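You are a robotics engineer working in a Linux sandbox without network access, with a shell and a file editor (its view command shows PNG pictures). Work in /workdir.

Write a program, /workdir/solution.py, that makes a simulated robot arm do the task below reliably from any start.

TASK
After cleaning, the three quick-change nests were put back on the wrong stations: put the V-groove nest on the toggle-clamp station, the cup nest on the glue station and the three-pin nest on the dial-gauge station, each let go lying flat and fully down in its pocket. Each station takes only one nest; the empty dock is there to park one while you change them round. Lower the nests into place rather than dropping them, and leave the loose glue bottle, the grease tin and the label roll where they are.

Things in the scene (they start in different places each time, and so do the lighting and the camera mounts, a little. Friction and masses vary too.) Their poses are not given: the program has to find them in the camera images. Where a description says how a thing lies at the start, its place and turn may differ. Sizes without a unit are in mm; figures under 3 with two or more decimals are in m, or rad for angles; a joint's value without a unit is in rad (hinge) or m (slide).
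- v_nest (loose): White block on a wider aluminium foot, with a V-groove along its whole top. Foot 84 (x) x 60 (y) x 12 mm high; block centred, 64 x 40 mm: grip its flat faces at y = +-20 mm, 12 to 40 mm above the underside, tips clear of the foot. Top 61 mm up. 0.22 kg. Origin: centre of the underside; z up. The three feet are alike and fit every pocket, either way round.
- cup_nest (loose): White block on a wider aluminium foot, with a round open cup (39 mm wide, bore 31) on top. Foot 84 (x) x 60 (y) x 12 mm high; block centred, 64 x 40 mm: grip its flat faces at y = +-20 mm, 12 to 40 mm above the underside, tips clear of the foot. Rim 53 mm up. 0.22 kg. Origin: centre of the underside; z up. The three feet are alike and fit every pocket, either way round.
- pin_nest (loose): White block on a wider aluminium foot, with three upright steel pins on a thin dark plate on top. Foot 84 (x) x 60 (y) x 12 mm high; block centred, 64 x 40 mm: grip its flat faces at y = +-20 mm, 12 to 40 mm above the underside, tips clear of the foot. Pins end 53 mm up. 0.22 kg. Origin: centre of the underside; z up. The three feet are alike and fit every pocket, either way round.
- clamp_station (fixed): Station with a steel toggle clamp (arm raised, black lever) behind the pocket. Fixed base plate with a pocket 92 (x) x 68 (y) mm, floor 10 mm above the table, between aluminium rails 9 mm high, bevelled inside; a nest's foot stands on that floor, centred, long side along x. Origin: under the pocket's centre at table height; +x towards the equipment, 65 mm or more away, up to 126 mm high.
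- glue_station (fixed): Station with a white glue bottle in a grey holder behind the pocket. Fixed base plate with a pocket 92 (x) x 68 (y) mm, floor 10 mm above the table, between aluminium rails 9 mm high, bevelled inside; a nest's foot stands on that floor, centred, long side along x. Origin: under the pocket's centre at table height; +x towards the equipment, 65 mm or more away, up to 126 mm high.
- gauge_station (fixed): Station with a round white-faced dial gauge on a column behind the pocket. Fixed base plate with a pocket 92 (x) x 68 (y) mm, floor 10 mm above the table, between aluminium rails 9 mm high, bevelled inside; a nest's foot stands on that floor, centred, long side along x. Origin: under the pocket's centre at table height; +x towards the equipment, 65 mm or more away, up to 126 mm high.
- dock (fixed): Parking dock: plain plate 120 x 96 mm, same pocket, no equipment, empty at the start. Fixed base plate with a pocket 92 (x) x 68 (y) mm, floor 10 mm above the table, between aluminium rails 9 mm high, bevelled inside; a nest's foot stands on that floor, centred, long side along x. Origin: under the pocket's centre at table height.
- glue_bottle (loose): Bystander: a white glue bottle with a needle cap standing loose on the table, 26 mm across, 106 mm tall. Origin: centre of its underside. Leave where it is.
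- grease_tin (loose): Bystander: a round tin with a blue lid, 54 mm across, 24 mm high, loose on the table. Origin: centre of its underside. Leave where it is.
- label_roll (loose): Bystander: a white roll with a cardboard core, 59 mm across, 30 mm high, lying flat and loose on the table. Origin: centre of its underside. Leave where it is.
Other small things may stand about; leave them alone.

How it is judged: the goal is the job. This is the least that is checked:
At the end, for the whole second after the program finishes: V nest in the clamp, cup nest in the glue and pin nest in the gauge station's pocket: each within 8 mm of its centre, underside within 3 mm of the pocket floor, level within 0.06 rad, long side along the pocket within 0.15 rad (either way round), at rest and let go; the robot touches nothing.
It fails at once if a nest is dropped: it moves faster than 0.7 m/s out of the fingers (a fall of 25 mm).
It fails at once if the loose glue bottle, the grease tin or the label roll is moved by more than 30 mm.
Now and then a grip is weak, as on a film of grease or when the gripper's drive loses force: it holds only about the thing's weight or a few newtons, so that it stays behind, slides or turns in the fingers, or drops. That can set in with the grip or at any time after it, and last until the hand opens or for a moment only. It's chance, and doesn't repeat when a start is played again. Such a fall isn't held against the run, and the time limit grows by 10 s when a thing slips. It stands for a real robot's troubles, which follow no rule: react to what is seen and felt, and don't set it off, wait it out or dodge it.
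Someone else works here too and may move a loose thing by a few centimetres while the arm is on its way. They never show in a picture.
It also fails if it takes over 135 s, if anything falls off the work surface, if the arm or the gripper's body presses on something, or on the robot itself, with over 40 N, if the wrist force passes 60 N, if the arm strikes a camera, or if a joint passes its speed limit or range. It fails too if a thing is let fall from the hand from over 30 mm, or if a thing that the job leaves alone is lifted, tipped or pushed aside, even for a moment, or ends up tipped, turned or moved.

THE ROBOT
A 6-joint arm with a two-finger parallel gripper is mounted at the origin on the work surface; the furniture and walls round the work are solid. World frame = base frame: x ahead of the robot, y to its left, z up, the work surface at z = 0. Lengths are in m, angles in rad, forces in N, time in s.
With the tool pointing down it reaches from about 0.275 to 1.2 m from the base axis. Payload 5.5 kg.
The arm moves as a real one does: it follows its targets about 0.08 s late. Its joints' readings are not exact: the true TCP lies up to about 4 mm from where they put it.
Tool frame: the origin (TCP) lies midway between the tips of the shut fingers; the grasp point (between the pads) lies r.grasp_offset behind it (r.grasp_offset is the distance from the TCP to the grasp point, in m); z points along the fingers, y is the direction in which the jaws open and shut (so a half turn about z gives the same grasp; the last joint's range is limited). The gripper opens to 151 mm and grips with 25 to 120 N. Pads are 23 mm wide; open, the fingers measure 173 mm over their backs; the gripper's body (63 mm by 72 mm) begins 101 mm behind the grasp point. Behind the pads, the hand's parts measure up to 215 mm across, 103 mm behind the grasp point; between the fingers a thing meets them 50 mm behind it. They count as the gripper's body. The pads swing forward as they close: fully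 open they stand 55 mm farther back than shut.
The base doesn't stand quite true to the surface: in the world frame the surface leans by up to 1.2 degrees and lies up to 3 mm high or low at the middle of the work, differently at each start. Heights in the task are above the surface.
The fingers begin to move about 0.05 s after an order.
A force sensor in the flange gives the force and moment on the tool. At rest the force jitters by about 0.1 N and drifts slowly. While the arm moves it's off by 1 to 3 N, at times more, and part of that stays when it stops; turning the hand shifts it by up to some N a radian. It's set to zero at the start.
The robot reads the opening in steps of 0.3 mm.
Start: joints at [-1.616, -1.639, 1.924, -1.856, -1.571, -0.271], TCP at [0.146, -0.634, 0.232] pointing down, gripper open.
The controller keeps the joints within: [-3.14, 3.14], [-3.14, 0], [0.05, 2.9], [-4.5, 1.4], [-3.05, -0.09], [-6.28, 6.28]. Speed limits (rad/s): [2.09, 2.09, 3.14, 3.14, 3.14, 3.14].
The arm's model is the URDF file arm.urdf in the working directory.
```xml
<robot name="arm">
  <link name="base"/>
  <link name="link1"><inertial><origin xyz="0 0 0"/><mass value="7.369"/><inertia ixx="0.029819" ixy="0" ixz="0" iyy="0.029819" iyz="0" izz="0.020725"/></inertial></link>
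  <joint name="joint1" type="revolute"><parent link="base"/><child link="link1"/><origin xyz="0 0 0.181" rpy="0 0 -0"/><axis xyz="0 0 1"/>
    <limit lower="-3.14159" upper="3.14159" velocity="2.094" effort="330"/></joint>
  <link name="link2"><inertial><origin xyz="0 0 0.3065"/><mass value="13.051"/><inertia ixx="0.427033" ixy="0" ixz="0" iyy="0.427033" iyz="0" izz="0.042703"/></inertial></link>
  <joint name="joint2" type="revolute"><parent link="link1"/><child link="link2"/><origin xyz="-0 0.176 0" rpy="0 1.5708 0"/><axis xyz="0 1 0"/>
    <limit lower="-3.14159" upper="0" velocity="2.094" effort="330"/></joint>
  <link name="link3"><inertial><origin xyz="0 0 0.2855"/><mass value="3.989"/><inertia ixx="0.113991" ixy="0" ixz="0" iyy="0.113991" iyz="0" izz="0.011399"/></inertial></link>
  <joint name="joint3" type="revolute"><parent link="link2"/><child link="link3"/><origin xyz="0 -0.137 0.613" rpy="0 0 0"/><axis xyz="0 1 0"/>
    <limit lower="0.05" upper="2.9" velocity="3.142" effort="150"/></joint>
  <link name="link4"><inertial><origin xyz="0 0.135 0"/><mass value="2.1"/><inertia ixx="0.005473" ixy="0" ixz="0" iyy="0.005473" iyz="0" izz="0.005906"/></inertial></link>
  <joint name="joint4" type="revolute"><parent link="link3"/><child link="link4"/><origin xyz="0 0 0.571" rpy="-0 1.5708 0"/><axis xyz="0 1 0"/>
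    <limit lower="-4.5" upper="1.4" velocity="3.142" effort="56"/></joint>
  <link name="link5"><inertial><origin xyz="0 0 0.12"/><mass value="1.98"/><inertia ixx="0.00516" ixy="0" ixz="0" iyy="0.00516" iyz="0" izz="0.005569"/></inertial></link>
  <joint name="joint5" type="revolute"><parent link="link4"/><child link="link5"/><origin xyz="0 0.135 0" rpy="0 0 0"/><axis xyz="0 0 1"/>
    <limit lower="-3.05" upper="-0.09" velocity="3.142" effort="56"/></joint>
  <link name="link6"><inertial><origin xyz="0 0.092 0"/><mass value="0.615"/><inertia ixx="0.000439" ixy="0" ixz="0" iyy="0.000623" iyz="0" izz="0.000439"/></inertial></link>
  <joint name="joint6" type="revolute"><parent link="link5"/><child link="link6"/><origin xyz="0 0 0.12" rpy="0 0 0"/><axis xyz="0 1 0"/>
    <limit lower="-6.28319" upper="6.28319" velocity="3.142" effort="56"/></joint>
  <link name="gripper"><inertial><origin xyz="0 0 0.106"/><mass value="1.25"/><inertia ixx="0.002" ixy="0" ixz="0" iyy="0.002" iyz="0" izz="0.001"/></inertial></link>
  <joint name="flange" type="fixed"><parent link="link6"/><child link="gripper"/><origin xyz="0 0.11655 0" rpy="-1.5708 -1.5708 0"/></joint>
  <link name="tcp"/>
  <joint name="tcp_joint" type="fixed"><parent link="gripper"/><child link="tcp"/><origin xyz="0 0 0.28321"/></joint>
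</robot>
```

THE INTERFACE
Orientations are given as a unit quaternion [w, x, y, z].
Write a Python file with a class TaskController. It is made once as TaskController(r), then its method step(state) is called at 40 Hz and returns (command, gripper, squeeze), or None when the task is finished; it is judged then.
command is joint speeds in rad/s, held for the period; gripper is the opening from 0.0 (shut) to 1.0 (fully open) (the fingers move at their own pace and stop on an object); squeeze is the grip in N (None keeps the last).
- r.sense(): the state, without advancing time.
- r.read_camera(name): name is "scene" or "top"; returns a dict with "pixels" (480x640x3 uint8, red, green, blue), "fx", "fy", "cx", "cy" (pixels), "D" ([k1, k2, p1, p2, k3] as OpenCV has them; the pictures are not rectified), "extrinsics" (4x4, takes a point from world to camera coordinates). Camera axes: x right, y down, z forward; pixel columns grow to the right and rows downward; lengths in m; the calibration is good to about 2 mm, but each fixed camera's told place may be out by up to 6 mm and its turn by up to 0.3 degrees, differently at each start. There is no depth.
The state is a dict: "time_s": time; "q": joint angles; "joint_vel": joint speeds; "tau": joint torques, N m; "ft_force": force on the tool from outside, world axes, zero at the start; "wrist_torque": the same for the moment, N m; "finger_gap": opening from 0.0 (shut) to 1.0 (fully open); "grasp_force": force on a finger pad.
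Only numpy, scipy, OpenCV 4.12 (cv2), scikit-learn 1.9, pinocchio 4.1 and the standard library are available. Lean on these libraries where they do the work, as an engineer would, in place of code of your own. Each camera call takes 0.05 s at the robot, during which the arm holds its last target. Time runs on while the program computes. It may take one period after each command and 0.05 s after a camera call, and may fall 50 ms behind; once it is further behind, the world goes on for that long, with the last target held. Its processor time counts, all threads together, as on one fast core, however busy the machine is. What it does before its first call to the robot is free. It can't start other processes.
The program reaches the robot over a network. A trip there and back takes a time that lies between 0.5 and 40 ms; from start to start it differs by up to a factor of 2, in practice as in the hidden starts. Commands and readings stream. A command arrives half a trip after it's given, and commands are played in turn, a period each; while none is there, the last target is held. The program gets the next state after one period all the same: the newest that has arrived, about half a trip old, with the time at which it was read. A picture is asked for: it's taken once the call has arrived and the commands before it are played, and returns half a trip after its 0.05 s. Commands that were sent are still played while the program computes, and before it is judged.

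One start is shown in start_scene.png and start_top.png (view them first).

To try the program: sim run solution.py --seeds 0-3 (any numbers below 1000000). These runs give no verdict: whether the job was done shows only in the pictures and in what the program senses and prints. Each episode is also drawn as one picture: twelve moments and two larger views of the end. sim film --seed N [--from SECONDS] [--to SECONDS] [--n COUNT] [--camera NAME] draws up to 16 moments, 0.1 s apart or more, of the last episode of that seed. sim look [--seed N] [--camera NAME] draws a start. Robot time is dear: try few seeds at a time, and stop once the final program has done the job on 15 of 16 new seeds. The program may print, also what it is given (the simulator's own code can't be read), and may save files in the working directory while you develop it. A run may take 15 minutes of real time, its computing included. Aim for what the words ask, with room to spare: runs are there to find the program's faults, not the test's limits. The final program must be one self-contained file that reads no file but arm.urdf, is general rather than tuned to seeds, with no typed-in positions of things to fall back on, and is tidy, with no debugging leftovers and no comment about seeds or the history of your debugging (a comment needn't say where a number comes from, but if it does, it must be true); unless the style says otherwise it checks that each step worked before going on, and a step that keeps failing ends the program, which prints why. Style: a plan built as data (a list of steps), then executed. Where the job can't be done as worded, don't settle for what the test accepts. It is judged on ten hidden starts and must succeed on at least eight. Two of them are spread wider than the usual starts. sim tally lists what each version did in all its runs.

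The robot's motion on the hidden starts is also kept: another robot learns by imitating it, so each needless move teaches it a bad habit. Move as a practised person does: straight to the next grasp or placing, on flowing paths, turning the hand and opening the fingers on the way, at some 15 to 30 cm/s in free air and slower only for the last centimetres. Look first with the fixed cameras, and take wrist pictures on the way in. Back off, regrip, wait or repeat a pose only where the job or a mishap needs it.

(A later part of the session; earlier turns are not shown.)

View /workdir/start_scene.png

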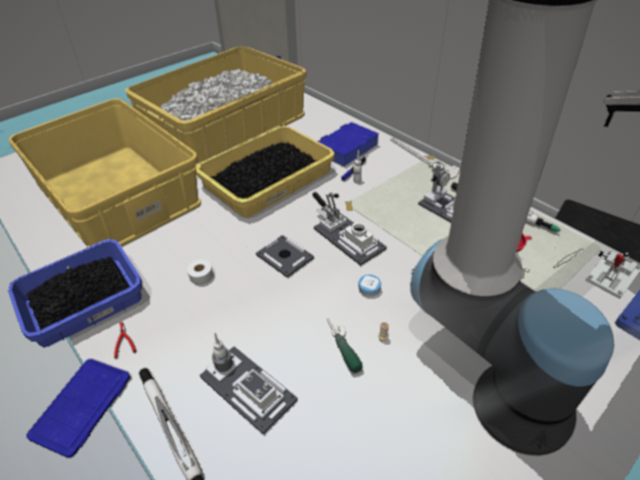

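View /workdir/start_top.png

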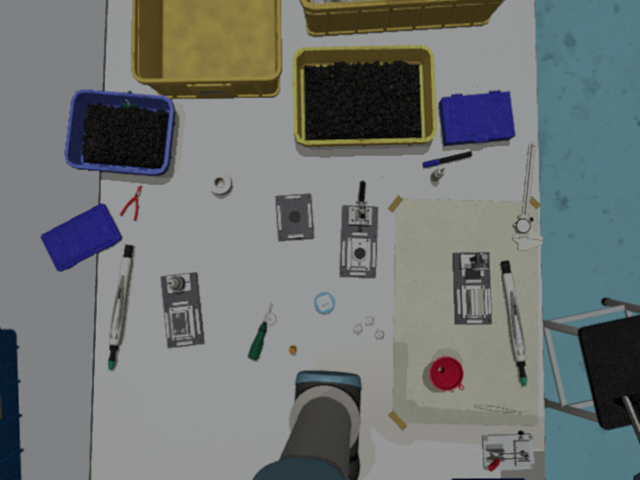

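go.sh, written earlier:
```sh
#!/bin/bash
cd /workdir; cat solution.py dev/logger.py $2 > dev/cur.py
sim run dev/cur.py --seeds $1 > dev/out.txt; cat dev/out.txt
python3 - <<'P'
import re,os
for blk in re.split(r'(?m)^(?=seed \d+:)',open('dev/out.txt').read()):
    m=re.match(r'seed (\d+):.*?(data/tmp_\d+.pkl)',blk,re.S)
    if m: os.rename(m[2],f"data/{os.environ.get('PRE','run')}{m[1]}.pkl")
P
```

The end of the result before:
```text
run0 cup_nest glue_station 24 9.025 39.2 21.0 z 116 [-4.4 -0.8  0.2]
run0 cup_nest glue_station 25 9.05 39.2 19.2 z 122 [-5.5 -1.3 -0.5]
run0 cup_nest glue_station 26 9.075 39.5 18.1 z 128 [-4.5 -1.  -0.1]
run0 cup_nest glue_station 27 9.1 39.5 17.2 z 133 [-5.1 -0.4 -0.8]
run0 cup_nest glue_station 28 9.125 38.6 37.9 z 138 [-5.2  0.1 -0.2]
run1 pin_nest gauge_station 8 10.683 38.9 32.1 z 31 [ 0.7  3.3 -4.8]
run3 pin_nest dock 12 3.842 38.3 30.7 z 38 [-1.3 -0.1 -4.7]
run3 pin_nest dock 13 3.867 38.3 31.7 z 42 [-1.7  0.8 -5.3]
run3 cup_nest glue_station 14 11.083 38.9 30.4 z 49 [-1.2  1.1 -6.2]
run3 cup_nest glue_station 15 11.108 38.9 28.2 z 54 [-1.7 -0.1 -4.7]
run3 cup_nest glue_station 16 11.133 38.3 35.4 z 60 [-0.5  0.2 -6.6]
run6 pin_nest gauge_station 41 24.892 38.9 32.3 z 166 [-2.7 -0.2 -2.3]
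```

```bash
cd /workdir; cat > dev/moved.py <<'E'
from t2 import *
ims=[]
for n in sys.argv[1:]:
    ds=pickle.load(open(f'data/{n}.pkl','rb'))['pics'];a=pics(ds[0])[0];b=pics(ds[-1])[0]
    im=np.dstack([a.grey,b.grey,b.grey])[130:370,90:540]*1.2;cv2.putText(im:=im.clip(0,255).astype(np.uint8).copy(),n,(3,14),0,.5,(255,255,0),2);ims.append(im)
ims+=[ims[0]*0]*(-len(ims)%4)
save('pics/a.png',np.vstack([np.hstack(ims[i:i+4]) for i in range(0,len(ims),4)]))
E
python3 dev/moved.py run0 run1 run2 run3 run4 run5 run6 run7
```

View /workdir/pics/a.png

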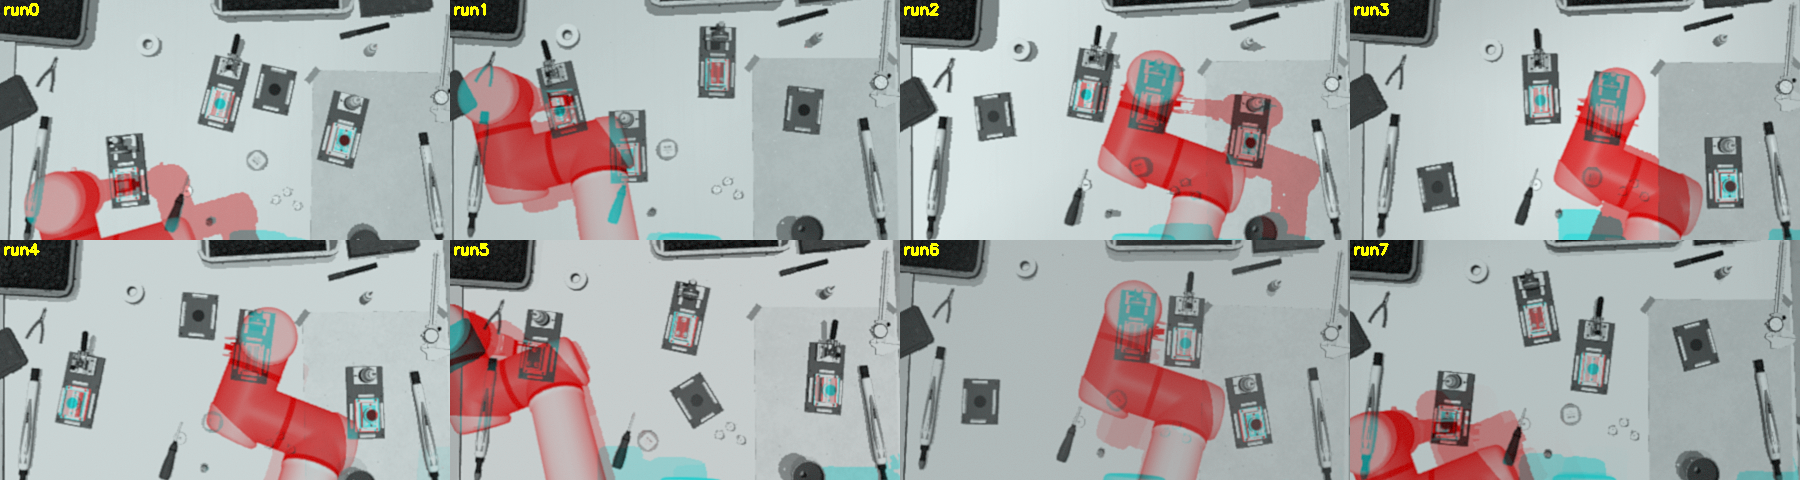

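```bash
cd /workdir; python3 - <<'E'
import re
s=open('solution.py').read()
def rep(a,b):
    global s
    assert s.count(a)==1,(s.count(a),a); s=s.replace(a,b)
def between(a,b,new):
    global s
    i=s.index(a);j=s.index(b,i) if b else len(s); s=s[:i]+new+s[j:]
between("CAPS = [","\n\ndef pad_setback",'''CAPS = [(1, pose((0, 0.0006, 0)), cap_rings((75.5, 52.2, 27.6), (71.5, 78.9, 11.8), (68.4, 83.7, 10.1))),
        (5, pose((0, 0, 0.12), (np.pi / 2, 0, 0)), cap_rings((46.3, 28.5, -18.5), (43.5, 47.1, -6.7), (39.3, 51.5, -4.8)))]
# This arm's true joint angles minus its readings, fitted to pictures of the caps and of placed nests.
JOINT_ERROR = np.array([1.9, 0.7, 1.3, -5.4, 4.4, 0.0]) * 1e-3
''')
rep("        for name, place in rough.items():\n","        self.state[self.JOINTS] = JOINT_ERROR\n        for name, place in rough.items():\n")
rep("[0.0015] * 6","[0.001] * 6")
rep("        self.told = self.pose = np.linalg.inv(reading[\"extrinsics\"])\n","        self.told = self.pose = np.linalg.inv(reading[\"extrinsics\"])\n        self.light = USUAL_LIGHT\n")
rep("            self.survey.see_fixture(picture.camera, fixture, place)\n","            self.survey.see_fixture(picture.camera, fixture, place)\n            if riders:\n                picture.camera.light = patch.light\n")
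rep('''# ------------------------------------------------- what is where
''','''def resting_poses():
    """The ways a nest can lie on a flat surface, its middle above the origin."""
    corners = SHAPES["pin_nest"].points
    for turn, spread in (((0, 0, 0), 180), ((1.85, 0, 0), 360), ((0, 1.85, 0), 360), ((np.pi, 0, 0), 180)):
        for yaw in np.radians(np.arange(0, spread, 15)):
            place = pose(turn=(0, 0, yaw)) @ pose(turn=turn)
            place[:3, 3] = *-apply(place, NEST_MIDDLE)[:2], -apply(place, corners)[:, 2].min()
            yield place


def likely_poses(pictures, name, centre, radius, count):
    """The poses within a radius of a point on the table at which a drawing of the nest is most like the pictures."""
    line = np.arange(-radius, radius, 0.003)
    shifts = np.stack(np.meshgrid(line, line, [0.0, 0.008], indexing="ij"), -1).reshape(-1, 3)
    views = []
    for picture in pictures:
        camera = picture.camera
        middle = camera.project(centre + NEST_MIDDLE)
        moves = camera.project(centre + NEST_MIDDLE + shifts) - middle
        half = round(0.065 * camera.focal[0] / np.linalg.norm(centre - camera.position))
        reach = int(np.abs(moves).max()) + 1
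        u, v = np.round(middle).astype(int)
        area = np.log(12 + cv2.getRectSubPix(picture.grey, (2 * (half + reach) + 1,) * 2, (float(u), float(v))))
        free = map_coordinates(picture.free, (middle + moves).T[::-1], order=0)
        size = (fft.next_fast_len(len(area), True),) * 2
        views.append((camera, (u - half, v - half, 2 * half + 1, 2 * half + 1), size, free,
                      fft.rfft2([area - area.mean(), (area - area.mean()) ** 2], size),
                      tuple(np.round(moves + reach).astype(int).T[::-1])))
    found = []
    for rest in resting_poses():
        scores = np.zeros(len(shifts))
        for camera, window, size, free, (spectrum, squares), cells in views:
            layers = draw(camera, window, [(name, pose(centre) @ rest)])
            weight = np.float32(layers[..., 4] > 0.6) / (layers[..., 4] > 0.6).sum()
            pattern = np.log(12 + np.maximum(layers @ camera.light, 0))
            pattern -= (pattern * weight).sum()
            kernels = np.conj(fft.rfft2([weight, weight * pattern / np.sqrt((pattern ** 2 * weight).sum())], size))
            mean, square, likeness = (fft.irfft2(product, size)[cells] for product in
                                      (spectrum * kernels[0], squares * kernels[0], spectrum * kernels[1]))
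            scores += free * likeness / np.sqrt(np.maximum(square - mean ** 2, 0) + 0.002)
        for _ in range(2):
            best = scores.argmax()
            found.append((scores[best], pose(centre + shifts[best]) @ rest))
            scores[np.abs(shifts - shifts[best]).max(1) < 0.03] = -np.inf
    found.sort(key=lambda option: -option[0])
    upright = [place for _, place in found if tilt(place) < 0.1]
    return upright[:count] + [place for _, place in found if tilt(place) > 0.1][:count]


# ------------------------------------------------- what is where
''')
rep("HALF_TURN = pose(turn=(0, 0, np.pi))\n","HALF_TURN = pose(turn=(0, 0, np.pi))\nNEST_MIDDLE = np.array([0, 0, 0.022])\n")
rep('''    def report(self''','''    def locate(self, pictures, name, radius):
        """Search for a lost nest round the place where it was last known to be; False if it isn't there."""
        last = self.where(name)
        centre = np.r_[last[:2, 3], self.survey.table_height(last[:3, 3])]
        seats = [self.survey.fixture(fixture) @ SEAT for fixture in FIXTURES]
        others = [self.where(other) for other, nest in self.nests.items() if other != name and nest.status != "lost"]
        options = [seat for seat in seats if np.linalg.norm(seat[:3, 3] - centre) < radius]
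        options += likely_poses(pictures, name, centre, radius, 7)
        for rounds, keep in ((3, 4), (5, 2), (8, 1)):
            ranked = []
            for place in options:
                patches = self.patches(pictures, name, place)
                if patches and all(np.linalg.norm(apply(place - other, NEST_MIDDLE)) > 0.03 for other in others):
                    place = finish(fit(patches, (name, place), FREE if len(patches) > 1 else FLAT, rounds))
                    ranked.append((gain(patches, (name, place)), match(patches, [(name, place)]), place))
            ranked.sort(key=lambda option: -option[0])
            options = [place for _, _, place in ranked[:keep]]
        self.report(name, ranked, [])
        if not ranked or ranked[0][0] < 100 or ranked[0][1] < 0.2:
            return False
        self.note(name, options[0], "seen")
        return True

    def report(self''')
rep('''    """Hand poses, one per period, along a rounded path; the hand turns while it travels sideways."""''','''    """The hand's difference() from the start, period by period, along a rounded path; it turns on the way."""''')
between("    return [displaced(start, np.r_[row","\n\ndef stopping",'''    samples = uniform_filter1d(samples, 5, axis=0, mode="nearest")
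    return np.c_[samples[:, :3] - start[:3, 3], np.outer(samples[:, 3], turn)]
''')
between("def landing(left)","# ------------------------------------------------- the plan",'''def landing(left, slack=0.0):
    """Speed for lowering a nest that may hang up to `slack` lower in the fingers than it was gripped."""
    height = np.maximum(left - OVERTRAVEL - 0.002, 0)
    braking = 0.012 + 2.6 * height + 60 * np.maximum(height - 0.028, 0) ** 2
    return np.minimum(braking, 0.03 + 4 * np.maximum(height - slack, 0)) if slack else braking


''')
rep("SQUEEZE = 30.0","SQUEEZE = 25.0")
rep("self.gap / FULL_GAP, SQUEEZE","self.gap / FULL_GAP, SQUEEZE")
between("        change = np.zeros(6)\n        for place in traj","    def nearer_way",'''        path = trajectory(start, vias, end, speed_near_end)
        clock, correction = 0.0, np.zeros(6)
        while clock < len(path) - 1:
            i = int(clock)
            left = np.linalg.norm(path[-1, :3] - path[i, :3])
            if interrupt(left):
                return False
            if np.linalg.norm(path[i, :3]) > 0.015:
                correction += 0.12 * (difference(end, self.by_readings(aim())) - correction)
            planned_speed = np.linalg.norm(path[i + 1, :3] - path[i, :3]) / DT
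            clock += min(1.0, max(1.1 * speed_near_end(left), 0.01) / (planned_speed + 1e-9))
            change = [np.interp(clock, np.arange(len(path)), column) for column in path.T]
            yield self.command(displaced(start, change + correction))
        return True

    def give_way(self, force, sink):
        """One period's move: yield to a sideways force while going down at the given speed."""
        excess = np.linalg.norm(force[:2]) - 2.0 - 0.3 * max(force[2], 0)
        velocity = np.r_[unit(force[:2]) * np.clip(excess / 400, 0, 0.015), -np.clip(sink, -0.012, 0.015)]
        return self.command(displaced(self.hand, np.r_[velocity * DT, 0, 0, 0]))

    def ease(self, lift):
        """Give up the distance by which the target runs ahead of the hand, so that a contact stays light."""
        hand = self.arm.hand(np.array(self.state["q"]))
        return self.command(displaced(self.hand, np.r_[0, 0, hand[2, 3] - self.hand[2, 3] + lift, 0, 0, 0]))

''')
between("    def holding(self)",None,'''    @property
    def opening(self):
        return self.state["finger_gap"] * FULL_GAP

    def holding(self):
        return abs(self.opening - BLOCK_WIDTH) < 0.006

    def open_fingers(self):
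        self.gap = OPEN_GAP
        for _ in range(round(1.0 / DT)):
            if self.opening > BLOCK_WIDTH + 0.012:
                return
            yield np.zeros(6)
        raise GiveUp("the fingers do not open")

    # The steps

    def pick(self, step):
        name, nests = step.nest, self.bench.nests
        way = self.nearer_way(self.bench.where(name) @ GRASP)

        def in_doubt():
            return any(nest.status == "lost" for nest in nests.values())

        def interrupt(left):
            return in_doubt() or (left < 0.08 and np.linalg.norm(self.forces[-1] - self.steady_force()) > 2 * TOUCH)

        self.gap = OPEN_GAP
        if not (yield from self.glide(lambda: self.bench.where(name) @ GRASP @ way, CLEAR_HEIGHT, interrupt=interrupt)):
            if in_doubt():
                yield from self.brake()
                raise Mishap("a nest is not where it should be")
            yield self.ease(0.005)
            yield from self.hold(0.2)
            nests[name].status = "lost"
            raise Mishap("the fingers met something on the way down")
        self.think()
        nests[name] = Nest(nests[name].fixture, nests[name].offset, "held")
        yield from self.close_fingers()
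        if not self.holding():
            yield from self.open_fingers()
            nests[name].status = "lost"
            raise Mishap("the fingers did not close on the block")
        self.held = (np.array(self.state["q"]), way, self.opening)

    def close_fingers(self):
        """Close briskly, then gently, with the hand yielding if the nest stands against a rail."""
        self.gap = BLOCK_WIDTH + 0.010
        yield np.zeros(6)
        self.glance()
        zero = self.forces[-1]
        for _ in range(round(2.0 / DT)):
            force = self.forces[-1] - zero
            if self.opening < BLOCK_WIDTH - 0.010 or (self.gap == 0 and self.state["grasp_force"] > 0.7 * SQUEEZE):
                break
            if self.gap < BLOCK_WIDTH - 0.002:
                self.gap = 0.0
            elif self.opening < self.gap + 0.012 and np.linalg.norm(force[:2]) < TOUCH:
                self.gap -= 0.05 * DT
            yield self.give_way(force, min(TOUCH - force[2], 0) / 2200)
        self.gap = 0.0

    def grip(self, name):
        """The hand's pose in the frame of the held nest: the jaws have centred it and lined it up."""
        q, way, _ = self.held
        x, _, z = (np.linalg.inv(self.bench.where(name)) @ self.true_hand(q))[:3, 3]
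        return pose((x, 0, z), (np.pi, 0, 0)) @ way

    def carried(self, name):
        return self.true_hand(np.array(self.state["q"])) @ np.linalg.inv(self.grip(name))

    def place(self, step):
        name, survey = step.nest, self.bench.survey
        seat = SEAT @ self.nearer_way(survey.fixture(step.fixture) @ self.grip(name))
        slack = 0.0

        def aim():
            return survey.fixture(step.fixture) @ pose((0, 0, -OVERTRAVEL)) @ seat @ self.grip(name)

        def interrupt(left):
            nonlocal slack
            lifted = self.carried(name)[2, 3] > self.bench.where(name)[2, 3] + 0.005
            if lifted and left > 0.06 and (abs(self.state["grasp_force"] / SQUEEZE - 1.03) > 0.08
                                           or self.opening < self.held[2] - 0.0008):
                slack = MOST_SLIDE[name]
            push = np.linalg.norm(self.forces[-1] - self.steady_force())
            return not self.holding() or (left < 0.07 and push > 3.5 + 60 * left)

        yield from self.glide(aim, CLEAR_HEIGHT + TIP_HEIGHT, lambda left: landing(left, slack), interrupt)
        if not self.holding():
            yield from self.lose(name)
        height = yield from self.press_home(name, survey.fixture(step.fixture) @ SEAT)
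        self.note_landing(step, height, slack, self.carried(name))
        self.gap = OPEN_GAP
        yield np.zeros(6)
        self.think()
        self.bench.nests[name] = Nest(step.fixture, seat, "placed")
        self.glance()
        yield from self.open_fingers()

    def lose(self, name):
        """The fingers are empty: stop, and note where the nest left them."""
        left_at = self.carried(name)
        moved = left_at[:3, 3] - self.bench.where(name)[:3, 3]
        self.gap = OPEN_GAP
        yield from self.brake()
        if np.linalg.norm(moved[:2]) < 0.004 and moved[2] < 0.07:
            self.bench.nests[name].status = "placed"
            yield from self.open_fingers()
            raise Mishap("the nest stayed behind")
        self.bench.note(name, left_at, "lost")
        raise Mishap("the nest slipped out of the fingers")

    def press_home(self, name, floor):
        """Lower by feel until the nest stands on the floor or goes no further; returns the height left."""
        zero, heights = self.steady_force(), deque(maxlen=10)
        for tick in range(round(5.0 / DT)):
            force = self.forces[-1] - zero
            heights.append((np.linalg.inv(floor) @ self.carried(name))[2, 3])
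            stalled = len(heights) == heights.maxlen and heights[0] - heights[-1] < 0.0003
            if heights[-1] < -OVERTRAVEL or (force[2] > TOUCH and (heights[-1] < 0.003 or stalled)):
                break
            if tick == 0 and heights[-1] > 0.005:
                yield self.ease(-0.001)
            else:
                yield self.give_way(force, 0.015 if force[2] < 2.5 else (PRESS - force[2]) / 2200)
        return heights[-1]

    def note_landing(self, step, height, force, carried):
        pass

    def vantage(self, points, cameras_needed, margin):
        """Go the shortest way to a pose from which the arm hides none of the points."""
        start = self.hand
        level = pose(turn=(0, 0, heading(start))) @ pose(turn=(np.pi, 0, 0))
        height = max(start[2, 3], self.bench.survey.table_height(start[:3, 3]) + CLEAR_HEIGHT)
        best = (-np.inf, start)
        for shift in sorted(product(np.arange(-4, 5) * 0.05, np.arange(-12, 13) * 0.05), key=np.linalg.norm):
            x, y = start[:2, 3] + shift
            if any(shift) and not (0.3 < x < 0.7 and abs(y) < 0.45):
                continue
            target = displaced(level, np.r_[x, y, height, 0, 0, 0])
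            balls = self.arm.balls(self.arm.solve(target, self.q), OPEN_GAP)
            room = min(sorted(camera.clearance(point, balls) for camera in self.cameras.values())[-cameras_needed]
                       for point in points)
            best = max(best, (room, target), key=lambda option: option[0])
            if room > margin:
                break
        if np.linalg.norm((best[1] - start)[:3, 3]) > 0.005:
            yield from self.glide(lambda: best[1], CLEAR_HEIGHT - 0.005)
        yield from self.hold(0.05)

    def find(self, step):
        name, bench = step.nest, self.bench
        self.think()
        last = bench.where(name)[:3, 3]
        yield from self.vantage([np.r_[last[:2], NEST_MIDDLE[2]]], 2, 0.12)
        pictures = self.take_pictures()
        if not (bench.locate(pictures, name, 0.12) or bench.locate(pictures, name, 0.25)):
            raise Mishap("the nest is nowhere to be seen")
        if tilt(bench.where(name)) > 0.9:
            raise GiveUp(f"{name} has fallen over")

    def inspect(self, step):
        self.think()
        unseen = [name for name, nest in self.bench.nests.items() if nest.status == "placed"]
        if unseen:
            yield from self.vantage([apply(self.bench.where(name), NEST_MIDDLE) for name in unseen], 1, 0.05)
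        self.glance()
        self.think()
        for name, nest in self.bench.nests.items():
            if not (nest.status == "seen" and nest.seated and nest.fixture == GOAL[name]):
                raise Mishap(f"{name} is not seen to be seated on the {GOAL[name]}")
''')
rep("MOST_TRIES = 4","PRESS = 14.0            # force that seats a nest which has shifted in the fingers\nMOST_SLIDE = {\"v_nest\": 0.040, \"cup_nest\": 0.032, \"pin_nest\": 0.022}     # before it falls out\nMOST_TRIES = 4")
open('solution.py','w').write(s)
l=open('dev/logger.py').read()
l=l.replace("def _rep(self,name,score,patches):\n","def _rep(self,name,score,patches):\n    if isinstance(score,list):\n        for g,m,p in score: print(f'    locate gain {g:.0f} match {m:.2f} at {p[:3,3]*1000} tilt {np.degrees(tilt(p)):.0f} yaw {np.degrees(heading(p)):.0f}')\n        return\n").replace("f={f}","slack={f}")
open('dev/logger.py','w').write(l)
E
dev/go.sh 8-15 | grep -v drawn
```

```text
seed 8: ran (29.16 s, 0.4 s of it while the program computed)
  peaks (forces smoothed over 0.04 s; joint_speed as a share of its limit): {'wrist_N': 13.11, 'joint_speed': 0.42}
  printed:
    plan: pick pin_nest; place pin_nest dock; pick cup_nest; place cup_nest glue_station; pick v_nest; place v_nest clamp_station; pick pin_nest; place pin_nest gauge_station; inspect
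      7.3 place pin_nest dock h=-0.7 slack=0.0 xy=[-0. -0.] grip=[ 1.1  0.  15.1]
      13.8 place cup_nest glue_station h=-0.3 slack=0.0 xy=[-0.1  0.1] grip=[ 0.3  0.  16.3]
      20.1 place v_nest clamp_station h=-0.0 slack=0.0 xy=[-0.3  0.2] grip=[ 0.2  0.  15.4]
      26.4 place pin_nest gauge_station h=0.3 slack=0.0 xy=[-0.1 -0. ] grip=[ 0.1  0.  15.6]
    done: each nest is seated on its station
    data/tmp_1799220770710.pkl {'pin_nest': 'gau [1.9 0.7]', 'cup_nest': 'glu [0.1 0.7]', 'v_nest': 'cla [0.7 1. ]'}
seed 9: ran (28.82 s, 0.49 s of it while the program computed)
  peaks (forces smoothed over 0.04 s; joint_speed as a share of its limit): {'wrist_N': 13.44, 'joint_speed': 0.3}
  printed:
    plan: pick pin_nest; place pin_nest dock; pick cup_nest; place cup_nest glue_station; pick v_nest; place v_nest clamp_station; pick pin_nest; place pin_nest gauge_station; inspect
      6.5 place pin_nest dock h=-1.1 slack=0.0 xy=[-0.2  0.1] grip=[ 1.6  0.  17.2]
      14.0 place cup_nest glue_station h=0.9 slack=0.0 xy=[-0.2 -0. ] grip=[ 0.9  0.  14.9]
      20.1 place v_nest clamp_station h=-0.4 slack=0.0 xy=[-0.3 -0.1] grip=[ 0.3  0.  15.6]
      26.1 place pin_nest gauge_station h=-0.5 slack=0.0 xy=[-0.3  0. ] grip=[ 0.2  0.  15.7]
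    done: each nest is seated on its station
    data/tmp_1799220773950.pkl {'cup_nest': 'glu [0.8 0.3]', 'pin_nest': 'gau [-0.3  1.4]', 'v_nest': 'cla [0.2 1.3]'}
seed 10: ran (30.57 s, 0.51 s of it while the program computed)
  peaks (forces smoothed over 0.04 s; joint_speed as a share of its limit): {'wrist_N': 11.91, 'joint_speed': 0.39}
  printed:
    plan: pick cup_nest; place cup_nest dock; pick v_nest; place v_nest clamp_station; pick pin_nest; place pin_nest gauge_station; pick cup_nest; place cup_nest glue_station; inspect
      8.2 place cup_nest dock h=-0.4 slack=0.0 xy=[-0.1  0.1] grip=[ 3.   0.  15.2]
      13.6 place v_nest clamp_station h=0.4 slack=0.0 xy=[-0.3  0. ] grip=[ 0.2  0.  15.6]
    16.7 s, place pin_nest gauge_station: the nest stayed behind
    plan: pick pin_nest; place pin_nest gauge_station; pick cup_nest; place cup_nest glue_station; inspect
      21.0 place pin_nest gauge_station h=-0.4 slack=0.0 xy=[-0.2  0.2] grip=[ 0.2  0.  15.6]
      27.9 place cup_nest glue_station h=-0.1 slack=0.0 xy=[-0.2  0. ] grip=[ 0.2  0.  16.4]
    done: each nest is seated on its station
    data/tmp_1799220764479.pkl {'v_nest': 'cla [-0.5  2.9]', 'pin_nest': 'gau [0.2 2. ]', 'cup_nest': 'glu [1.1 2.4]'}
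seed 11: ran (31.03 s, 0.37 s of it while the program computed)
  peaks (forces smoothed over 0.04 s; joint_speed as a share of its limit): {'wrist_N': 15.76, 'joint_speed': 0.41}
  printed:
    plan: pick pin_nest; place pin_nest dock; pick cup_nest; place cup_nest glue_station; pick v_nest; place v_nest clamp_station; pick pin_nest; place pin_nest gauge_station; inspect
      8.3 place pin_nest dock h=1.2 slack=0.0 xy=[-0.2  0.2] grip=[-2.5  0.  16.8]
      14.3 place cup_nest glue_station h=-1.7 slack=0.0 xy=[-0.2 -0. ] grip=[ 0.1  0.  15.6]
      20.7 place v_nest clamp_station h=4.0 slack=0.04 xy=[ 0.9 -0.1] grip=[ 0.5  0.  15.7]
      28.3 place pin_nest gauge_station h=-1.5 slack=0.0 xy=[-0.2 -0.1] grip=[ 0.1  0.  15.7]
    done: each nest is seated on its station
    data/tmp_1799220769393.pkl {'pin_nest': 'gau [0.5 0.6]', 'v_nest': 'cla [ 1.  -0.4]', 'cup_nest': 'glu [0.5 0.7]'}
seed 12: ran (28.44 s, 0.48 s of it while the program computed)
  peaks (forces smoothed over 0.04 s; joint_speed as a share of its limit): {'wrist_N': 13.84, 'joint_speed': 0.34}
  printed:
    plan: pick pin_nest; place pin_nest dock; pick cup_nest; place cup_nest glue_station; pick v_nest; place v_nest clamp_station; pick pin_nest; place pin_nest gauge_station; inspect
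      6.6 place pin_nest dock h=1.3 slack=0.0 xy=[-0.1 -0.1] grip=[-1.   0.  18.2]
      11.8 place cup_nest glue_station h=-1.3 slack=0.0 xy=[-0.2  0.1] grip=[ 0.2  0.  15.9]
      19.8 place v_nest clamp_station h=1.9 slack=0.0 xy=[-0.  -0.1] grip=[ 0.6  0.  14.5]
      25.7 place pin_nest gauge_station h=-1.0 slack=0.0 xy=[-0.2 -0.2] grip=[ 0.2  0.  15.6]
    done: each nest is seated on its station
    data/tmp_1799220824802.pkl {'pin_nest': 'gau [-1.   1.1]', 'cup_nest': 'glu [0.1 0.6]', 'v_nest': 'cla [1.4 0.6]'}
seed 13: ran (30.77 s, 0.46 s of it while the program computed)
  peaks (forces smoothed over 0.04 s; joint_speed as a share of its limit): {'wrist_N': 15.96, 'joint_speed': 0.34}
  printed:
    plan: pick v_nest; place v_nest dock; pick pin_nest; place pin_nest gauge_station; pick cup_nest; place cup_nest glue_station; pick v_nest; place v_nest clamp_station; inspect
      9.2 place v_nest dock h=-1.6 slack=0.0 xy=[-0.2  0.2] grip=[ 2.9  0.  15.7]
      15.1 place pin_nest gauge_station h=0.4 slack=0.0 xy=[-0.2 -0. ] grip=[ 0.1  0.  15.8]
      21.5 place cup_nest glue_station h=-0.9 slack=0.0 xy=[-0.2  0.2] grip=[ 0.3  0.  15.4]
      28.1 place v_nest clamp_station h=11.5 slack=0.0 xy=[0.3 0.4] grip=[ 0.2  0.  15.7]
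    done: each nest is seated on its station
    data/tmp_1799220860438.pkl {'v_nest': 'cla [ 0.4 -0.1]', 'pin_nest': 'gau [0.3 0.9]', 'cup_nest': 'glu [0.6 0.3]'}
seed 14: ran (30.21 s, 0.48 s of it while the program computed)
  peaks (forces smoothed over 0.04 s; joint_speed as a share of its limit): {'wrist_N': 13.71, 'joint_speed': 0.45}
  printed:
    plan: pick cup_nest; place cup_nest dock; pick v_nest; place v_nest clamp_station; pick pin_nest; place pin_nest gauge_station; pick cup_nest; place cup_nest glue_station; inspect
      8.3 place cup_nest dock h=0.4 slack=0.0 xy=[-0.2  0.2] grip=[-0.3  0.  17.7]
      14.8 place v_nest clamp_station h=-5.1 slack=0.0 xy=[-0.  -0.2] grip=[ 0.1  0.  16.1]
      20.3 place pin_nest gauge_station h=1.4 slack=0.0 xy=[-0.1  0. ] grip=[ 0.2  0.  15.3]
      27.5 place cup_nest glue_station h=-0.4 slack=0.0 xy=[-0.2 -0.1] grip=[ 0.2  0.  15.7]
    done: each nest is seated on its station
    data/tmp_1799220843851.pkl {'v_nest': 'cla [ 0.9 -0.9]', 'cup_nest': 'glu [-1.  2.]', 'pin_nest': 'gau [ 1.6 -0.1]'}
seed 15: ran (30.71 s, 0.79 s of it while the program computed)
  peaks (forces smoothed over 0.04 s; joint_speed as a share of its limit): {'wrist_N': 18.36, 'joint_speed': 0.42}
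  printed:
    plan: pick pin_nest; place pin_nest dock; pick cup_nest; place cup_nest glue_station; pick v_nest; place v_nest clamp_station; pick pin_nest; place pin_nest gauge_station; inspect
      8.9 place pin_nest dock h=3.0 slack=0.0 xy=[ 0.1 -0.1] grip=[-1.1  0.  16.7]
      15.0 place cup_nest glue_station h=-0.3 slack=0.0 xy=[-0.   0.2] grip=[ 0.4  0.  16.1]
      20.5 place v_nest clamp_station h=-0.3 slack=0.0 xy=[-0.3  0.1] grip=[ 0.2  0.  15.7]
      27.9 place pin_nest gauge_station h=4.7 slack=0.022 xy=[1.1 0.4] grip=[ 0.  0. 16.]
    done: each nest is seated on its station
    data/tmp_1799220890604.pkl {'v_nest': 'cla [-1.   2.3]', 'pin_nest': 'gau [0.2 2.4]', 'cup_nest': 'glu [1.4 2.7]'}
8 run
```

```bash
cd /workdir; python3 dev/gf.py run11 run13 run14 run15; python3 dev/dump.py run14 14.0 14.9 | awk 'NR%2'; echo;python3 dev/dump.py run13 27.2 28.2 | awk 'NR%2'; echo; python3 dev/dump.py run10 16.0 17.3 | awk 'NR%2';OMP_NUM_THREADS=1 python3 dev/bias.py >dev/b.txt; awk '/nest-hand/{print $(NF-6),$(NF-4),$NF}' dev/b.txt | python3 -c "
import numpy as np,sys;a=np.loadtxt(sys.stdin);print(a.mean(0),a.std(0))"; sed -i 's/-M@G),h/-M@G+np.r_[np.zeros(12),JOINT_ERROR,np.zeros(15)]),h/' dev/capfit.py;  OMP_NUM_THREADS=1 python3 dev/capfit.py | tail -21|cut -c1-260
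```

```text
run11 v_nest clamp_station 67 18.633 40.8 24.9 z 154 [-0.8 -0.2 -1.1]
run11 v_nest clamp_station 69 18.683 40.8 20.0 z 149 [ 0.7 -0.9 -0.7]
run11 v_nest clamp_station 70 18.708 41.1 16.8 z 146 [ 1.6 -0.7 -0.6]
run11 v_nest clamp_station 71 18.733 40.4 28.8 z 142 [ 1.1 -0.5 -0.9]
run11 v_nest clamp_station 72 18.758 40.4 27.0 z 138 [ 1.1 -0.3  0.8]
run13 v_nest clamp_station 13 24.467 40.4 25.7 z 41 [ 1.1 -0.8 -4.7]
run15 pin_nest gauge_station 57 25.333 38.9 24.9 z 165 [-3.9 -0.4 -0.9]
run15 pin_nest gauge_station 58 25.358 38.6 29.6 z 165 [-3.  -1.  -2.2]
14.017 place v [0.1 0.7 2.8] [0.08 0.04 0.  ] 40.8 26.7 [593.5  99.6  23.9] 23.3
14.067 place v [0.5 1.  2.6] [ 0.09  0.05 -0.01] 40.8 26.8 [593.5  99.6  23.7] 23.0
14.117 place v [0.5 0.7 2.7] [ 0.1   0.03 -0.01] 40.8 26.9 [593.5  99.6  23.5] 22.8
14.167 place v [0.4 0.7 2.8] [ 0.1   0.02 -0.01] 40.8 27.0 [593.5  99.6  23.3] 22.6
14.217 place v [0.7 0.7 2.7] [ 0.12  0.02 -0.01] 40.8 27.1 [593.5  99.6  23.1] 22.4
14.267 place v [0.3 1.  2.9] [ 0.1   0.02 -0.  ] 40.8 27.2 [593.5  99.6  22.8] 22.2
14.317 place v [0.7 0.8 2.7] [ 0.1   0.01 -0.01] 40.8 27.3 [593.5  99.6  22.6] 21.9
14.367 place v [0.8 1.2 2.7] [ 0.11  0.03 -0.01] 40.8 27.5 [593.5  99.6  22.4] 21.7
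14.417 place v [0.9 0.8 2.6] [ 0.08  0.02 -0.02] 40.8 27.6 [593.5  99.6  22.2] 21.5
14.467 place v [0.1 0.9 2.7] [ 0.1  0.  -0. ] 40.8 27.7 [593.5  99.6  22. ] 21.3
14.517 place v [0.3 0.5 2.4] [ 0.1   0.   -0.02] 40.8 27.8 [593.5  99.6  21.7] 21.0
14.567 place v [0.3 0.4 2.4] [0.1 0.  0. ] 40.8 27.9 [593.5  99.6  21.5] 20.8
14.617 place v [0.6 1.  2.3] [ 0.14  0.03 -0.01] 40.8 27.7 [593.5  99.6  21.3] 20.6
14.667 place v [ 0.4 -4.8 -1.6] [-1.57  0.15  0.01] 39.5 36.0 [593.5  99.6  21. ] 20.1
14.717 place v [ 0.7  0.2 -1.4] [ 0.01 -0.02 -0.  ] 39.5 36.0 [593.2  99.6  20.5] 19.3
14.767 place v [-0.  -0.1  1. ] [-0.04  0.08 -0.01] 39.5 37.8 [593.2  99.4  20. ] 18.6
14.817 place v [-2.   1.1 15. ] [-0.07  0.85 -0.05] 39.5 44.1 [593.6  99.4  19.7] 18.6

27.217 place v [ 1.6 -1.5 -1.4] [ 0.27 -0.04  0.05] 40.4 26.1 [430.  356.7 114.2] 88.8
27.267 place v [ 2.  -0.8 -2.9] [ 0.24 -0.02  0.06] 40.4 26.1 [429.3 360.1 102.1] 79.3
27.317 place v [ 1.6  0.4 -3. ] [ 0.14 -0.01  0.04] 40.4 26.1 [428.8 361.9  90.5] 71.7
27.367 place v [ 0.7 -1.  -3.5] [ 0.09 -0.02  0.03] 40.4 26.1 [428.4 362.7  80.6] 65.6
27.417 place v [ 1.5 -1.8 -2.2] [ 0.03 -0.06  0.03] 40.4 26.1 [428.2 363.   72.6] 60.5
27.467 place v [ 1.3 -0.9 -2.7] [-0.   -0.03  0.03] 40.4 26.1 [428.2 363.1  66.2] 56.1
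27.517 place v [ 1.6 -2.  -2.9] [-0.02 -0.04  0.01] 40.4 26.1 [428.3 363.1  61. ] 52.3
27.567 place v [ 1.1 -2.3 -2.4] [-0.02 -0.04  0.06] 40.4 26.1 [428.4 363.1  56.4] 48.9
27.617 place v [ 1.8 -2.1 -2.6] [-0.02 -0.05  0.03] 40.4 26.1 [428.4 363.1  52.6] 46.0
27.667 place v [ 1.5 -2.  -2.8] [-0.01 -0.04  0.04] 40.4 26.1 [428.4 363.1  49.2] 43.4
27.717 place v [ 1.6 -1.9 -2.4] [-0.02 -0.03  0.04] 40.4 26.1 [428.5 363.1  46.2] 41.1
27.767 place v [ 1.4 -1.2 -3. ] [-0.02 -0.05  0.04] 40.4 26.1 [428.5 363.1  43.6] 39.1
27.817 place v [ 1.5 -1.7 -2.3] [-0.01 -0.05  0.05] 40.4 26.1 [428.5 363.1  41.2] 37.4
27.867 place v [ 1.6 -2.9  4.8] [-0.11 -0.28  0.02] 40.4 26.5 [428.7 363.2  39.4] 38.4
27.917 place v [-0.8 -4.7 20.9] [-0.7   1.18  0.11] 40.4 28.1 [429.4 363.4  38.5] 38.6
27.967 place v [ 1.8 -0.4  7. ] [0.65 0.13 0.05] 40.4 26.7 [429.5 363.6  38.8] 38.6
28.017 place v [ 1.9 -0.8  4.1] [ 0.53 -0.1  -0.  ] 40.4 26.5 [429.3 363.6  38.9] 38.4
28.067 place v [ 2.4 -0.5  4.1] [ 0.48 -0.21 -0.  ] 40.4 26.6 [429.3 363.5  38.9] 38.3
28.117 place v [ 2.4 -1.6  5.6] [ 0.29 -0.2  -0.  ] 40.4 26.7 [429.3 363.5  38.9] 38.2

16.0 place p [ 0.8 -1.9  2.2] [-0.01 -0.01  0.06] 39.2 25.3 [603.7 207.9  28. ] 27.9
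16.05 place p [ 0.8 -2.   1.6] [ 0.02 -0.24  0.06] 39.2 25.4 [603.7 207.9  28. ] 28.6
16.1 place p [ 0.6 -1.9 -2. ] [ 0.01 -0.06  0.05] 39.2 25.6 [603.6 207.9  28.1] 31.0
16.15 place p [ 0.7 -2.  -3. ] [-0.01 -0.01  0.05] 39.2 25.6 [603.2 207.8  28.7] 35.4
16.2 place p [ 0.9 -2.2 -3.7] [-0.03 -0.09  0.07] 39.2 25.6 [603.  207.8  30.8] 42.1
16.25 place p [ 1.2 -1.7 -3.3] [ 0.   -0.06  0.05] 38.9 25.6 [602.8 207.8  34.9] 51.1
16.3 place p [ 0.6 -1.3 -4.3] [-0.01 -0.05  0.05] 38.6 25.6 [602.8 207.8  41.2] 62.4
16.35 place p [ 0.4 -2.5 -3.6] [-0.01 -0.04  0.07] 38.0 25.4 [602.8 207.8  49.8] 75.7
16.4 place p [ 0.4 -0.7 -1.8] [ 0.02 -0.06  0.06] 26.4 0.0 [602.9 207.7  60.8] 86.9
16.45 place p [ 0.9 -1.1  1. ] [ 0.04 -0.05  0.05] 19.0 0.0 [603.2 207.6  73.2] 94.7
16.5 place p [ 1.5 -1.8  1.7] [ 0.03 -0.08  0.06] 26.7 0.0 [603.6 207.5  84.6] 99.1
16.55 place p [ 0.8 -1.2  3.2] [-0.01 -0.05  0.05] 34.6 0.0 [603.7 207.4  93.2] 100.0
16.6 place p [ 0.6 -1.3  2.7] [ 0.02 -0.04  0.07] 42.6 0.0 [603.7 207.3  98.2] 100.0
16.65 place p [ 0.7 -1.5  1. ] [ 0.02 -0.04  0.06] 50.6 0.0 [603.5 207.2 100.1] 100.0
16.7 pick pi [ 0.4 -1.3  0.3] [ 0.01 -0.05  0.06] 58.5 0.0 [603.2 207.2 100.4] 99.6
16.75 pick pi [ 0.6 -1.8  0.2] [ 0.01 -0.02  0.05] 66.8 0.0 [603.  207.2 100.2] 98.2
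16.8 pick pi [ 0.7 -1.   1.1] [ 0.01 -0.01  0.06] 74.8 0.0 [603.  207.2  99.7] 94.9
16.85 pick pi [-0.  -1.5  2.2] [ 0.   -0.04  0.04] 79.7 0.0 [603.1 207.2  98.2] 89.3
16.9 pick pi [ 0.3 -1.7  2. ] [ 0.01 -0.02  0.05] 80.0 0.0 [603.2 207.3  95.1] 81.5
16.95 pick pi [ 0.5 -2.1  1.4] [ 0.01 -0.03  0.07] 80.0 0.0 [603.4 207.4  89.9] 72.3
17.0 pick pi [ 0.8 -1.5  0.4] [ 0.01 -0.04  0.04] 80.0 0.0 [603.4 207.4  82.4] 63.0
17.05 pick pi [ 0.1  0.1 -0.1] [ 0.   -0.05  0.03] 80.0 0.0 [603.4 207.5  73.7] 54.7
17.1 pick pi [ 0.8 -1.5  0.5] [ 0.02 -0.03  0.06] 80.0 0.0 [603.2 207.6  64.6] 47.6
17.15 pick pi [-0.4 -1.2  0.4] [ 0.   -0.04  0.06] 80.0 0.0 [603.1 207.7  56.1] 41.6
17.2 pick pi [ 0.4 -0.8  0.1] [-0.01 -0.05  0.05] 80.0 0.0 [603.  207.8  48.8] 36.7
17.25 pick pi [ 0.  -1.4 -0.5] [-0.02 -0.03  0.04] 80.0 0.0 [603.1 207.9  42.6] 33.0
17.3 pick pi [-0.2 -0.9 -0.8] [ 0.02 -0.04  0.07] 80.0 0.0 [603.  207.9  37.5] 30.4
[ 0.903125   0.1265625 -0.3203125] [0.88511453 0.66994454 0.54434011]
9 {(0, 'scene'): (138, 0.18), (1, 'top'): (145, 0.2), (1, 'scene'): (139, 0.35), (0, 'top'): (5, 0.34)} [0.08 0.12] [0.27 0.27]
[75.5, 52.3, 27.5, 71.5, 79.2, 11.9, 68.3, 84.1, 10.2, 46.3, 29.0, -18.5, 43.5, 47.5, -6.9, 38.9, 52.2, -4.8, -0.0, 0.6, 0.5, -0.4, 2.2, 0.7, 1.3, -5.6, 4.5]
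[0.09 0.44 0.27 0.22 0.65 0.42 0.38 0.6  0.26 0.05 0.44 0.2  0.12 0.47 0.33 0.4  0.56 0.23 0.1  0.14 0.27 0.34 0.65 0.71 0.81 1.38 0.73]
[[ 0.16  3.84 -0.35  0.26  0.57 -2.58 -3.81  2.13  1.84  4.3  -1.16 -1.53  1.73  1.22  0.82 -5.71  4.09  0.    2.07 11.12  2.67]
 [ 2.19 -1.03 -2.64  2.39  3.65 -0.52  0.54 -0.57 -3.91  0.41  2.45 -1.12  2.32  0.38  2.21 -5.71  4.65  0.   -0.2  -0.24 11.08]
 [-2.37  1.44 -2.75  1.22  3.71 -1.75  1.09 -0.33  3.52 -0.51  0.77 -2.73  1.69  1.06  1.5  -5.4   5.06  0.   -0.05 12.13  2.03]
 [-0.53 -3.64 -0.86  2.7  -0.48 -0.   -1.53 -0.98  1.15  1.33 -1.16  3.67  2.59  0.36  1.53 -5.82  4.13 -0.   -1.16 -5.   -2.63]
 [ 1.07 -1.64 -3.1  -0.88  2.57 -2.94 -0.31 -2.81  0.06 -3.88 -0.8   0.25  1.88  0.16  0.93 -5.8   4.71  0.   -0.28 -9.95 -4.57]
 [ 1.5   2.04  0.99 -0.82  0.63 -1.35 -0.34 -2.41  3.69 -2.49 -1.76 -0.76  2.02  0.48  1.26 -5.5   4.13 -0.   -0.18  4.92  9.63]
 [ 5.78  0.07  0.06  1.77 -0.02  2.35  1.07 -1.43  1.87  0.32  2.7  -0.85  3.17  0.81  1.12 -6.03  4.74  0.   -0.11 -4.49 -1.83]
 [-0.21  2.17  0.33  1.96  2.73  0.57 -4.19 -1.75 -1.57  1.1   0.25 -4.1   2.16  0.81  1.28 -5.36  4.86  0.   -1.89 14.12 -1.11]
 [ 0.83  2.1   0.8  -2.12  0.36 -0.86  1.76 -5.15 -0.31  1.88  1.08 -2.11  2.06  1.36  1.39 -5.4   4.55 -0.    0.8   8.16 -3.12]
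 [-0.79  0.57  0.76 -0.21 -3.1   1.41  1.78 -1.31  0.82 -2.91  0.73  1.51  2.57  0.61  1.51 -5.46  4.47  0.   -2.48  1.74 -6.91]
 [ 2.91 -2.02 -5.81  3.04 -0.89 -4.28  0.17  0.59  2.89 -0.41 -0.43  3.08  2.05  1.53  1.44 -5.69  4.23  0.    1.17 -1.93  9.64]
 [ 0.48  0.76 -4.46  1.43 -0.05 -3.14  2.5   1.54 -0.81 -1.83  1.35  3.54  2.08  1.05  1.7  -5.57  4.68  0.   -2.13 15.3  -0.05]
 [ 0.57 -0.79  0.29 -0.77 -2.25  2.64  2.84  1.85  1.03 -2.02  1.88  0.74  2.78  0.89  0.69 -5.55  3.71  0.    1.48  7.01  6.06]
 [-2.05 -1.6  -1.58 -1.88  1.74  2.57 -0.04 -2.85  0.07  1.5  -2.22 -0.79  2.29  0.04  1.11 -5.95  4.55  0.   -0.08 11.98 -4.69]
 [-1.98  0.23  0.13  0.73  0.06 -0.88  1.64  1.93  0.13 -3.13  1.39 -0.37  1.97  0.53  0.85 -5.75  4.63 -0.    0.88  0.99  3.05]
 [ 3.6   6.06 -2.28 -0.64 -1.14 -1.75 -2.01 -1.91  2.92  0.93  2.26 -2.56  2.33  0.66  0.86 -5.74  4.68  0.   -0.84  2.69  8.99]]
[ 0.7   0.54 -1.28  0.51  0.51 -0.66  0.07 -0.84  0.84 -0.34  0.46 -0.26  2.23  0.74  1.26 -5.65  4.49  0.   -0.19  4.29  1.76]
[2.11 2.34 1.98 1.57 1.9  2.06 2.01 1.99 1.94 2.15 1.5  2.21 0.38 0.41 0.38 0.19 0.33 0.   1.25 7.3  5.64]
```

```bash
cd /workdir; cat > dev/ed.py <<'E'
s=open('/workdir/solution.py').read()
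def rep(a,b):
    global s
    assert s.count(a)==1,(s.count(a),a); s=s.replace(a,b)
def between(a,b,new):
    global s
    i=s.index(a);j=s.index(b,i) if b else len(s); s=s[:i]+new+s[j:]
def done(): open('/workdir/solution.py','w').write(s)
E
PYTHONPATH=dev python3 - <<'E'
from ed import *
between("CAPS = [","# This arm's",'''CAPS = [(1, pose((0, 0.0006, 0)),
         cap_rings((75.5, 52.3, 27.5), (71.5, 79.2, 11.9), (68.3, 84.1, 10.2))),
        (5, pose((0.0005, 0, 0.1196), (np.pi / 2, 0, 0)),
         cap_rings((46.3, 29.0, -18.5), (43.5, 47.5, -6.9), (38.9, 52.2, -4.8)))]
''')
rep("[1.9, 0.7, 1.3, -5.4, 4.4, 0.0]","[2.3, 0.7, 1.3, -5.6, 4.6, -5.0]")
rep("return not self.holding() or (left < 0.07 and push > 3.5 + 60 * left)","return not self.holding() or left < OVERTRAVEL + 0.003 or (left < 0.07 and push > 3.5 + 60 * left)")
rep('''            if heights[-1] < -OVERTRAVEL or (force[2] > TOUCH and (heights[-1] < 0.003 or stalled)):
                break
            if tick == 0 and heights[-1] > 0.005:''','''            down = heights[-1] < (0.003 if force[2] > TOUCH else -0.001 if force[2] > NEST_WEIGHT else -OVERTRAVEL)
            if down or (stalled and force[2] > TOUCH):
                break
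            if tick == 0 and force[2] > TOUCH / 2:''')
rep("0.015 if force[2] < 2.5 else","0.015 if force[2] < NEST_WEIGHT else")
rep("OPEN_GAP = 0.080","NEST_WEIGHT = 2.2\nOPEN_GAP = 0.080")
rep("OVERTRAVEL = 0.008 ","OVERTRAVEL = 0.006 ")
done()
E
OMP_NUM_THREADS=1 python3 dev/bias.py >dev/b.txt; awk '/nest-hand/{print $(NF-6),$(NF-4),$NF}' dev/b.txt | python3 -c "
import numpy as np,sys;a=np.loadtxt(sys.stdin);print(a.mean(0),a.std(0))"
cat > dev/drop.py <<'E'

_B2=TaskController
class TaskController(_B2):
    """development only: lets go in mid-carry, once per placing"""
    dropped=(); until=-1; when=None
    def step(s,st):
        o=super().step(st)
        if o is None: return o
        if s.tag[:5]=='place' and s.tag not in s.dropped and s.gap==0:
            _,n,f=s.tag.split();a=s.bench.where(n)[:2,3];b=s.bench.survey.fixture(f)[:2,3];h=s.hand[:2,3]
            if s.when is None: s.when=np.random.default_rng(int(a[0]*100)+len(s.dropped)).uniform(.03,1)
            if np.linalg.norm(h-a)>s.when*np.linalg.norm(b-a)*.98:
                s.dropped+=(s.tag,);s.until=st['time_s']+.06;print(f"  INJECT {st['time_s']:.1f} {s.tag} at {s.when:.2f}",s.hand[:3,3]*1000);s.when=None
        return (o[0],.34,o[2]) if st['time_s']<s.until else o
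E
PRE=drop dev/go.sh 16-17 dev/drop.py
```

```text
[0.471875 0.09375  0.01875 ] [0.92152536 0.5792978  0.5387703 ]
seed 16: ran (29.21 s, 3.94 s of it while the program computed)
  peaks (forces smoothed over 0.04 s; joint_speed as a share of its limit): {'wrist_N': 15.04, 'joint_speed': 0.4}
  printed:
    plan: pick v_nest; place v_nest dock; pick pin_nest; place pin_nest gauge_station; pick cup_nest; place cup_nest glue_station; pick v_nest; place v_nest clamp_station; inspect
      INJECT 5.6 place v_nest dock at 0.79 [520.8  90.  166.2]
    6.0 s, place v_nest dock: the nest slipped out of the fingers
    plan: find v_nest
        locate gain 939 match 0.68 at [541.3 107.7  -2.2] tilt 2 yaw 18
        locate gain 21 match 0.16 at [396.7 -30.5  31.3] tilt 106 yaw 94
    plan: pick pin_nest; place pin_nest gauge_station; pick cup_nest; place cup_nest glue_station; pick v_nest; place v_nest clamp_station; inspect
      INJECT 12.1 place pin_nest gauge_station at 0.15 [448.3 259.6 166. ]
    12.4 s, place pin_nest gauge_station: the nest slipped out of the fingers
    plan: find pin_nest
        locate gain 1708 match 0.65 at [417.7 207.9   2.8] tilt 6 yaw 14
        locate gain 1698 match 0.65 at [417.5 207.2   2.8] tilt 6 yaw 14
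    plan: pick pin_nest; place pin_nest gauge_station; pick cup_nest; place cup_nest glue_station; pick v_nest; place v_nest clamp_station; inspect
      21.2 place pin_nest gauge_station h=-0.6 slack=0.0 xy=[-0.1  0.1] grip=[-0.   0.  15.3]
      INJECT 25.3 place cup_nest glue_station at 0.39 [533.5 112.2 163.6]
    25.6 s, place cup_nest glue_station: the nest slipped out of the fingers
    plan: find cup_nest
        locate gain 753 match 0.35 at [504.9 204.4  39.9] tilt 171 yaw 101
        locate gain 666 match 0.30 at [503.1 202.2  47.3] tilt 171 yaw 105
    giving up: cup_nest has fallen over
    data/tmp_1799221263020.pkl {'v_nest': 'doc [-18.7 -90.4]', 'pin_nest': 'gau [ 0.9 -1.9]', 'cup_nest': 'doc [-21.4  13.1]'}
seed 17: ran (23.22 s, 9.63 s of it while the program computed)
  peaks (forces smoothed over 0.04 s; joint_speed as a share of its limit): {'wrist_N': 6.13, 'joint_speed': 0.44}
  printed:
    plan: pick cup_nest; place cup_nest dock; pick v_nest; place v_nest clamp_station; pick pin_nest; place pin_nest gauge_station; pick cup_nest; place cup_nest glue_station; inspect
      INJECT 4.5 place cup_nest dock at 0.50 [ 411.9 -140.   163.1]
    4.8 s, place cup_nest dock: the nest slipped out of the fingers
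    plan: find cup_nest
        locate gain 1094 match 0.77 at [427.1 -80.1  -2.6] tilt 2 yaw 153
        locate gain 1085 match 0.76 at [426.7 -79.7  -2.3] tilt 3 yaw 153
    plan: pick v_nest; place v_nest clamp_station; pick pin_nest; place pin_nest gauge_station; pick cup_nest; place cup_nest glue_station; inspect
      INJECT 10.9 place v_nest clamp_station at 0.34 [ 522.7 -173.9  162.8]
    11.2 s, place v_nest clamp_station: the nest slipped out of the fingers
    plan: find v_nest
        locate gain 68 match 0.42 at [ 447.8 -114.3    3. ] tilt 14 yaw 101
        locate gain -289 match 0.31 at [ 508.5 -276.    52.6] tilt 101 yaw -179
        locate gain -43 match 0.83 at [670.3 -42.7  30.3] tilt 106 yaw -177
        locate gain -492 match 0.12 at [607.  -74.9   9.9] tilt 1 yaw 6
    13.1 s, find v_nest: the nest is nowhere to be seen
    plan: find v_nest
        locate gain 60 match 0.41 at [ 448.1 -113.7    2.6] tilt 15 yaw 101
        locate gain -307 match 0.29 at [ 506.2 -277.8   51.5] tilt 101 yaw 179
        locate gain -44 match 0.83 at [670.  -42.7  30.3] tilt 106 yaw -177
        locate gain -510 match 0.09 at [606.8 -74.9   9.9] tilt 1 yaw 5
    15.4 s, find v_nest: the nest is nowhere to be seen
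    plan: find v_nest
        locate gain 50 match 0.41 at [ 447.9 -112.2    3.3] tilt 16 yaw 102
        locate gain -271 match 0.32 at [ 509.1 -273.1   54.6] tilt 102 yaw -176
        locate gain -43 match 0.83 at [669.8 -42.7  30.3] tilt 106 yaw -177
        locate gain -469 match 0.12 at [604.6 -75.6   9.9] tilt 1 yaw 6
    17.7 s, find v_nest: the nest is nowhere to be seen
    plan: find v_nest
        locate gain 53 match 0.42 at [ 448.1 -112.7    2.7] tilt 16 yaw 102
        locate gain -271 match 0.33 at [ 508.2 -272.1   56.2] tilt 101 yaw -174
        locate gain -42 match 0.83 at [670.2 -42.7  30.3] tilt 106 yaw -177
        locate gain -502 match 0.12 at [605.3 -75.2   9.9] tilt 1 yaw 5
    19.9 s, find v_nest: the nest is nowhere to be seen
    giving up: 'find v_nest' failed 4 times; last: the nest is nowhere to be seen
    data/tmp_1799221241191.pkl {'v_nest': 'gau [-81.2 -82.4]', 'pin_nest': 'glu [-0.3 -0.9]', 'cup_nest': 'doc [  71.7 -101.2]'}
seed 16 drawn, picture: /workdir/pics/film_31_16.png
seed 17 drawn, picture: /workdir/pics/film_31_17.png
2 run
```

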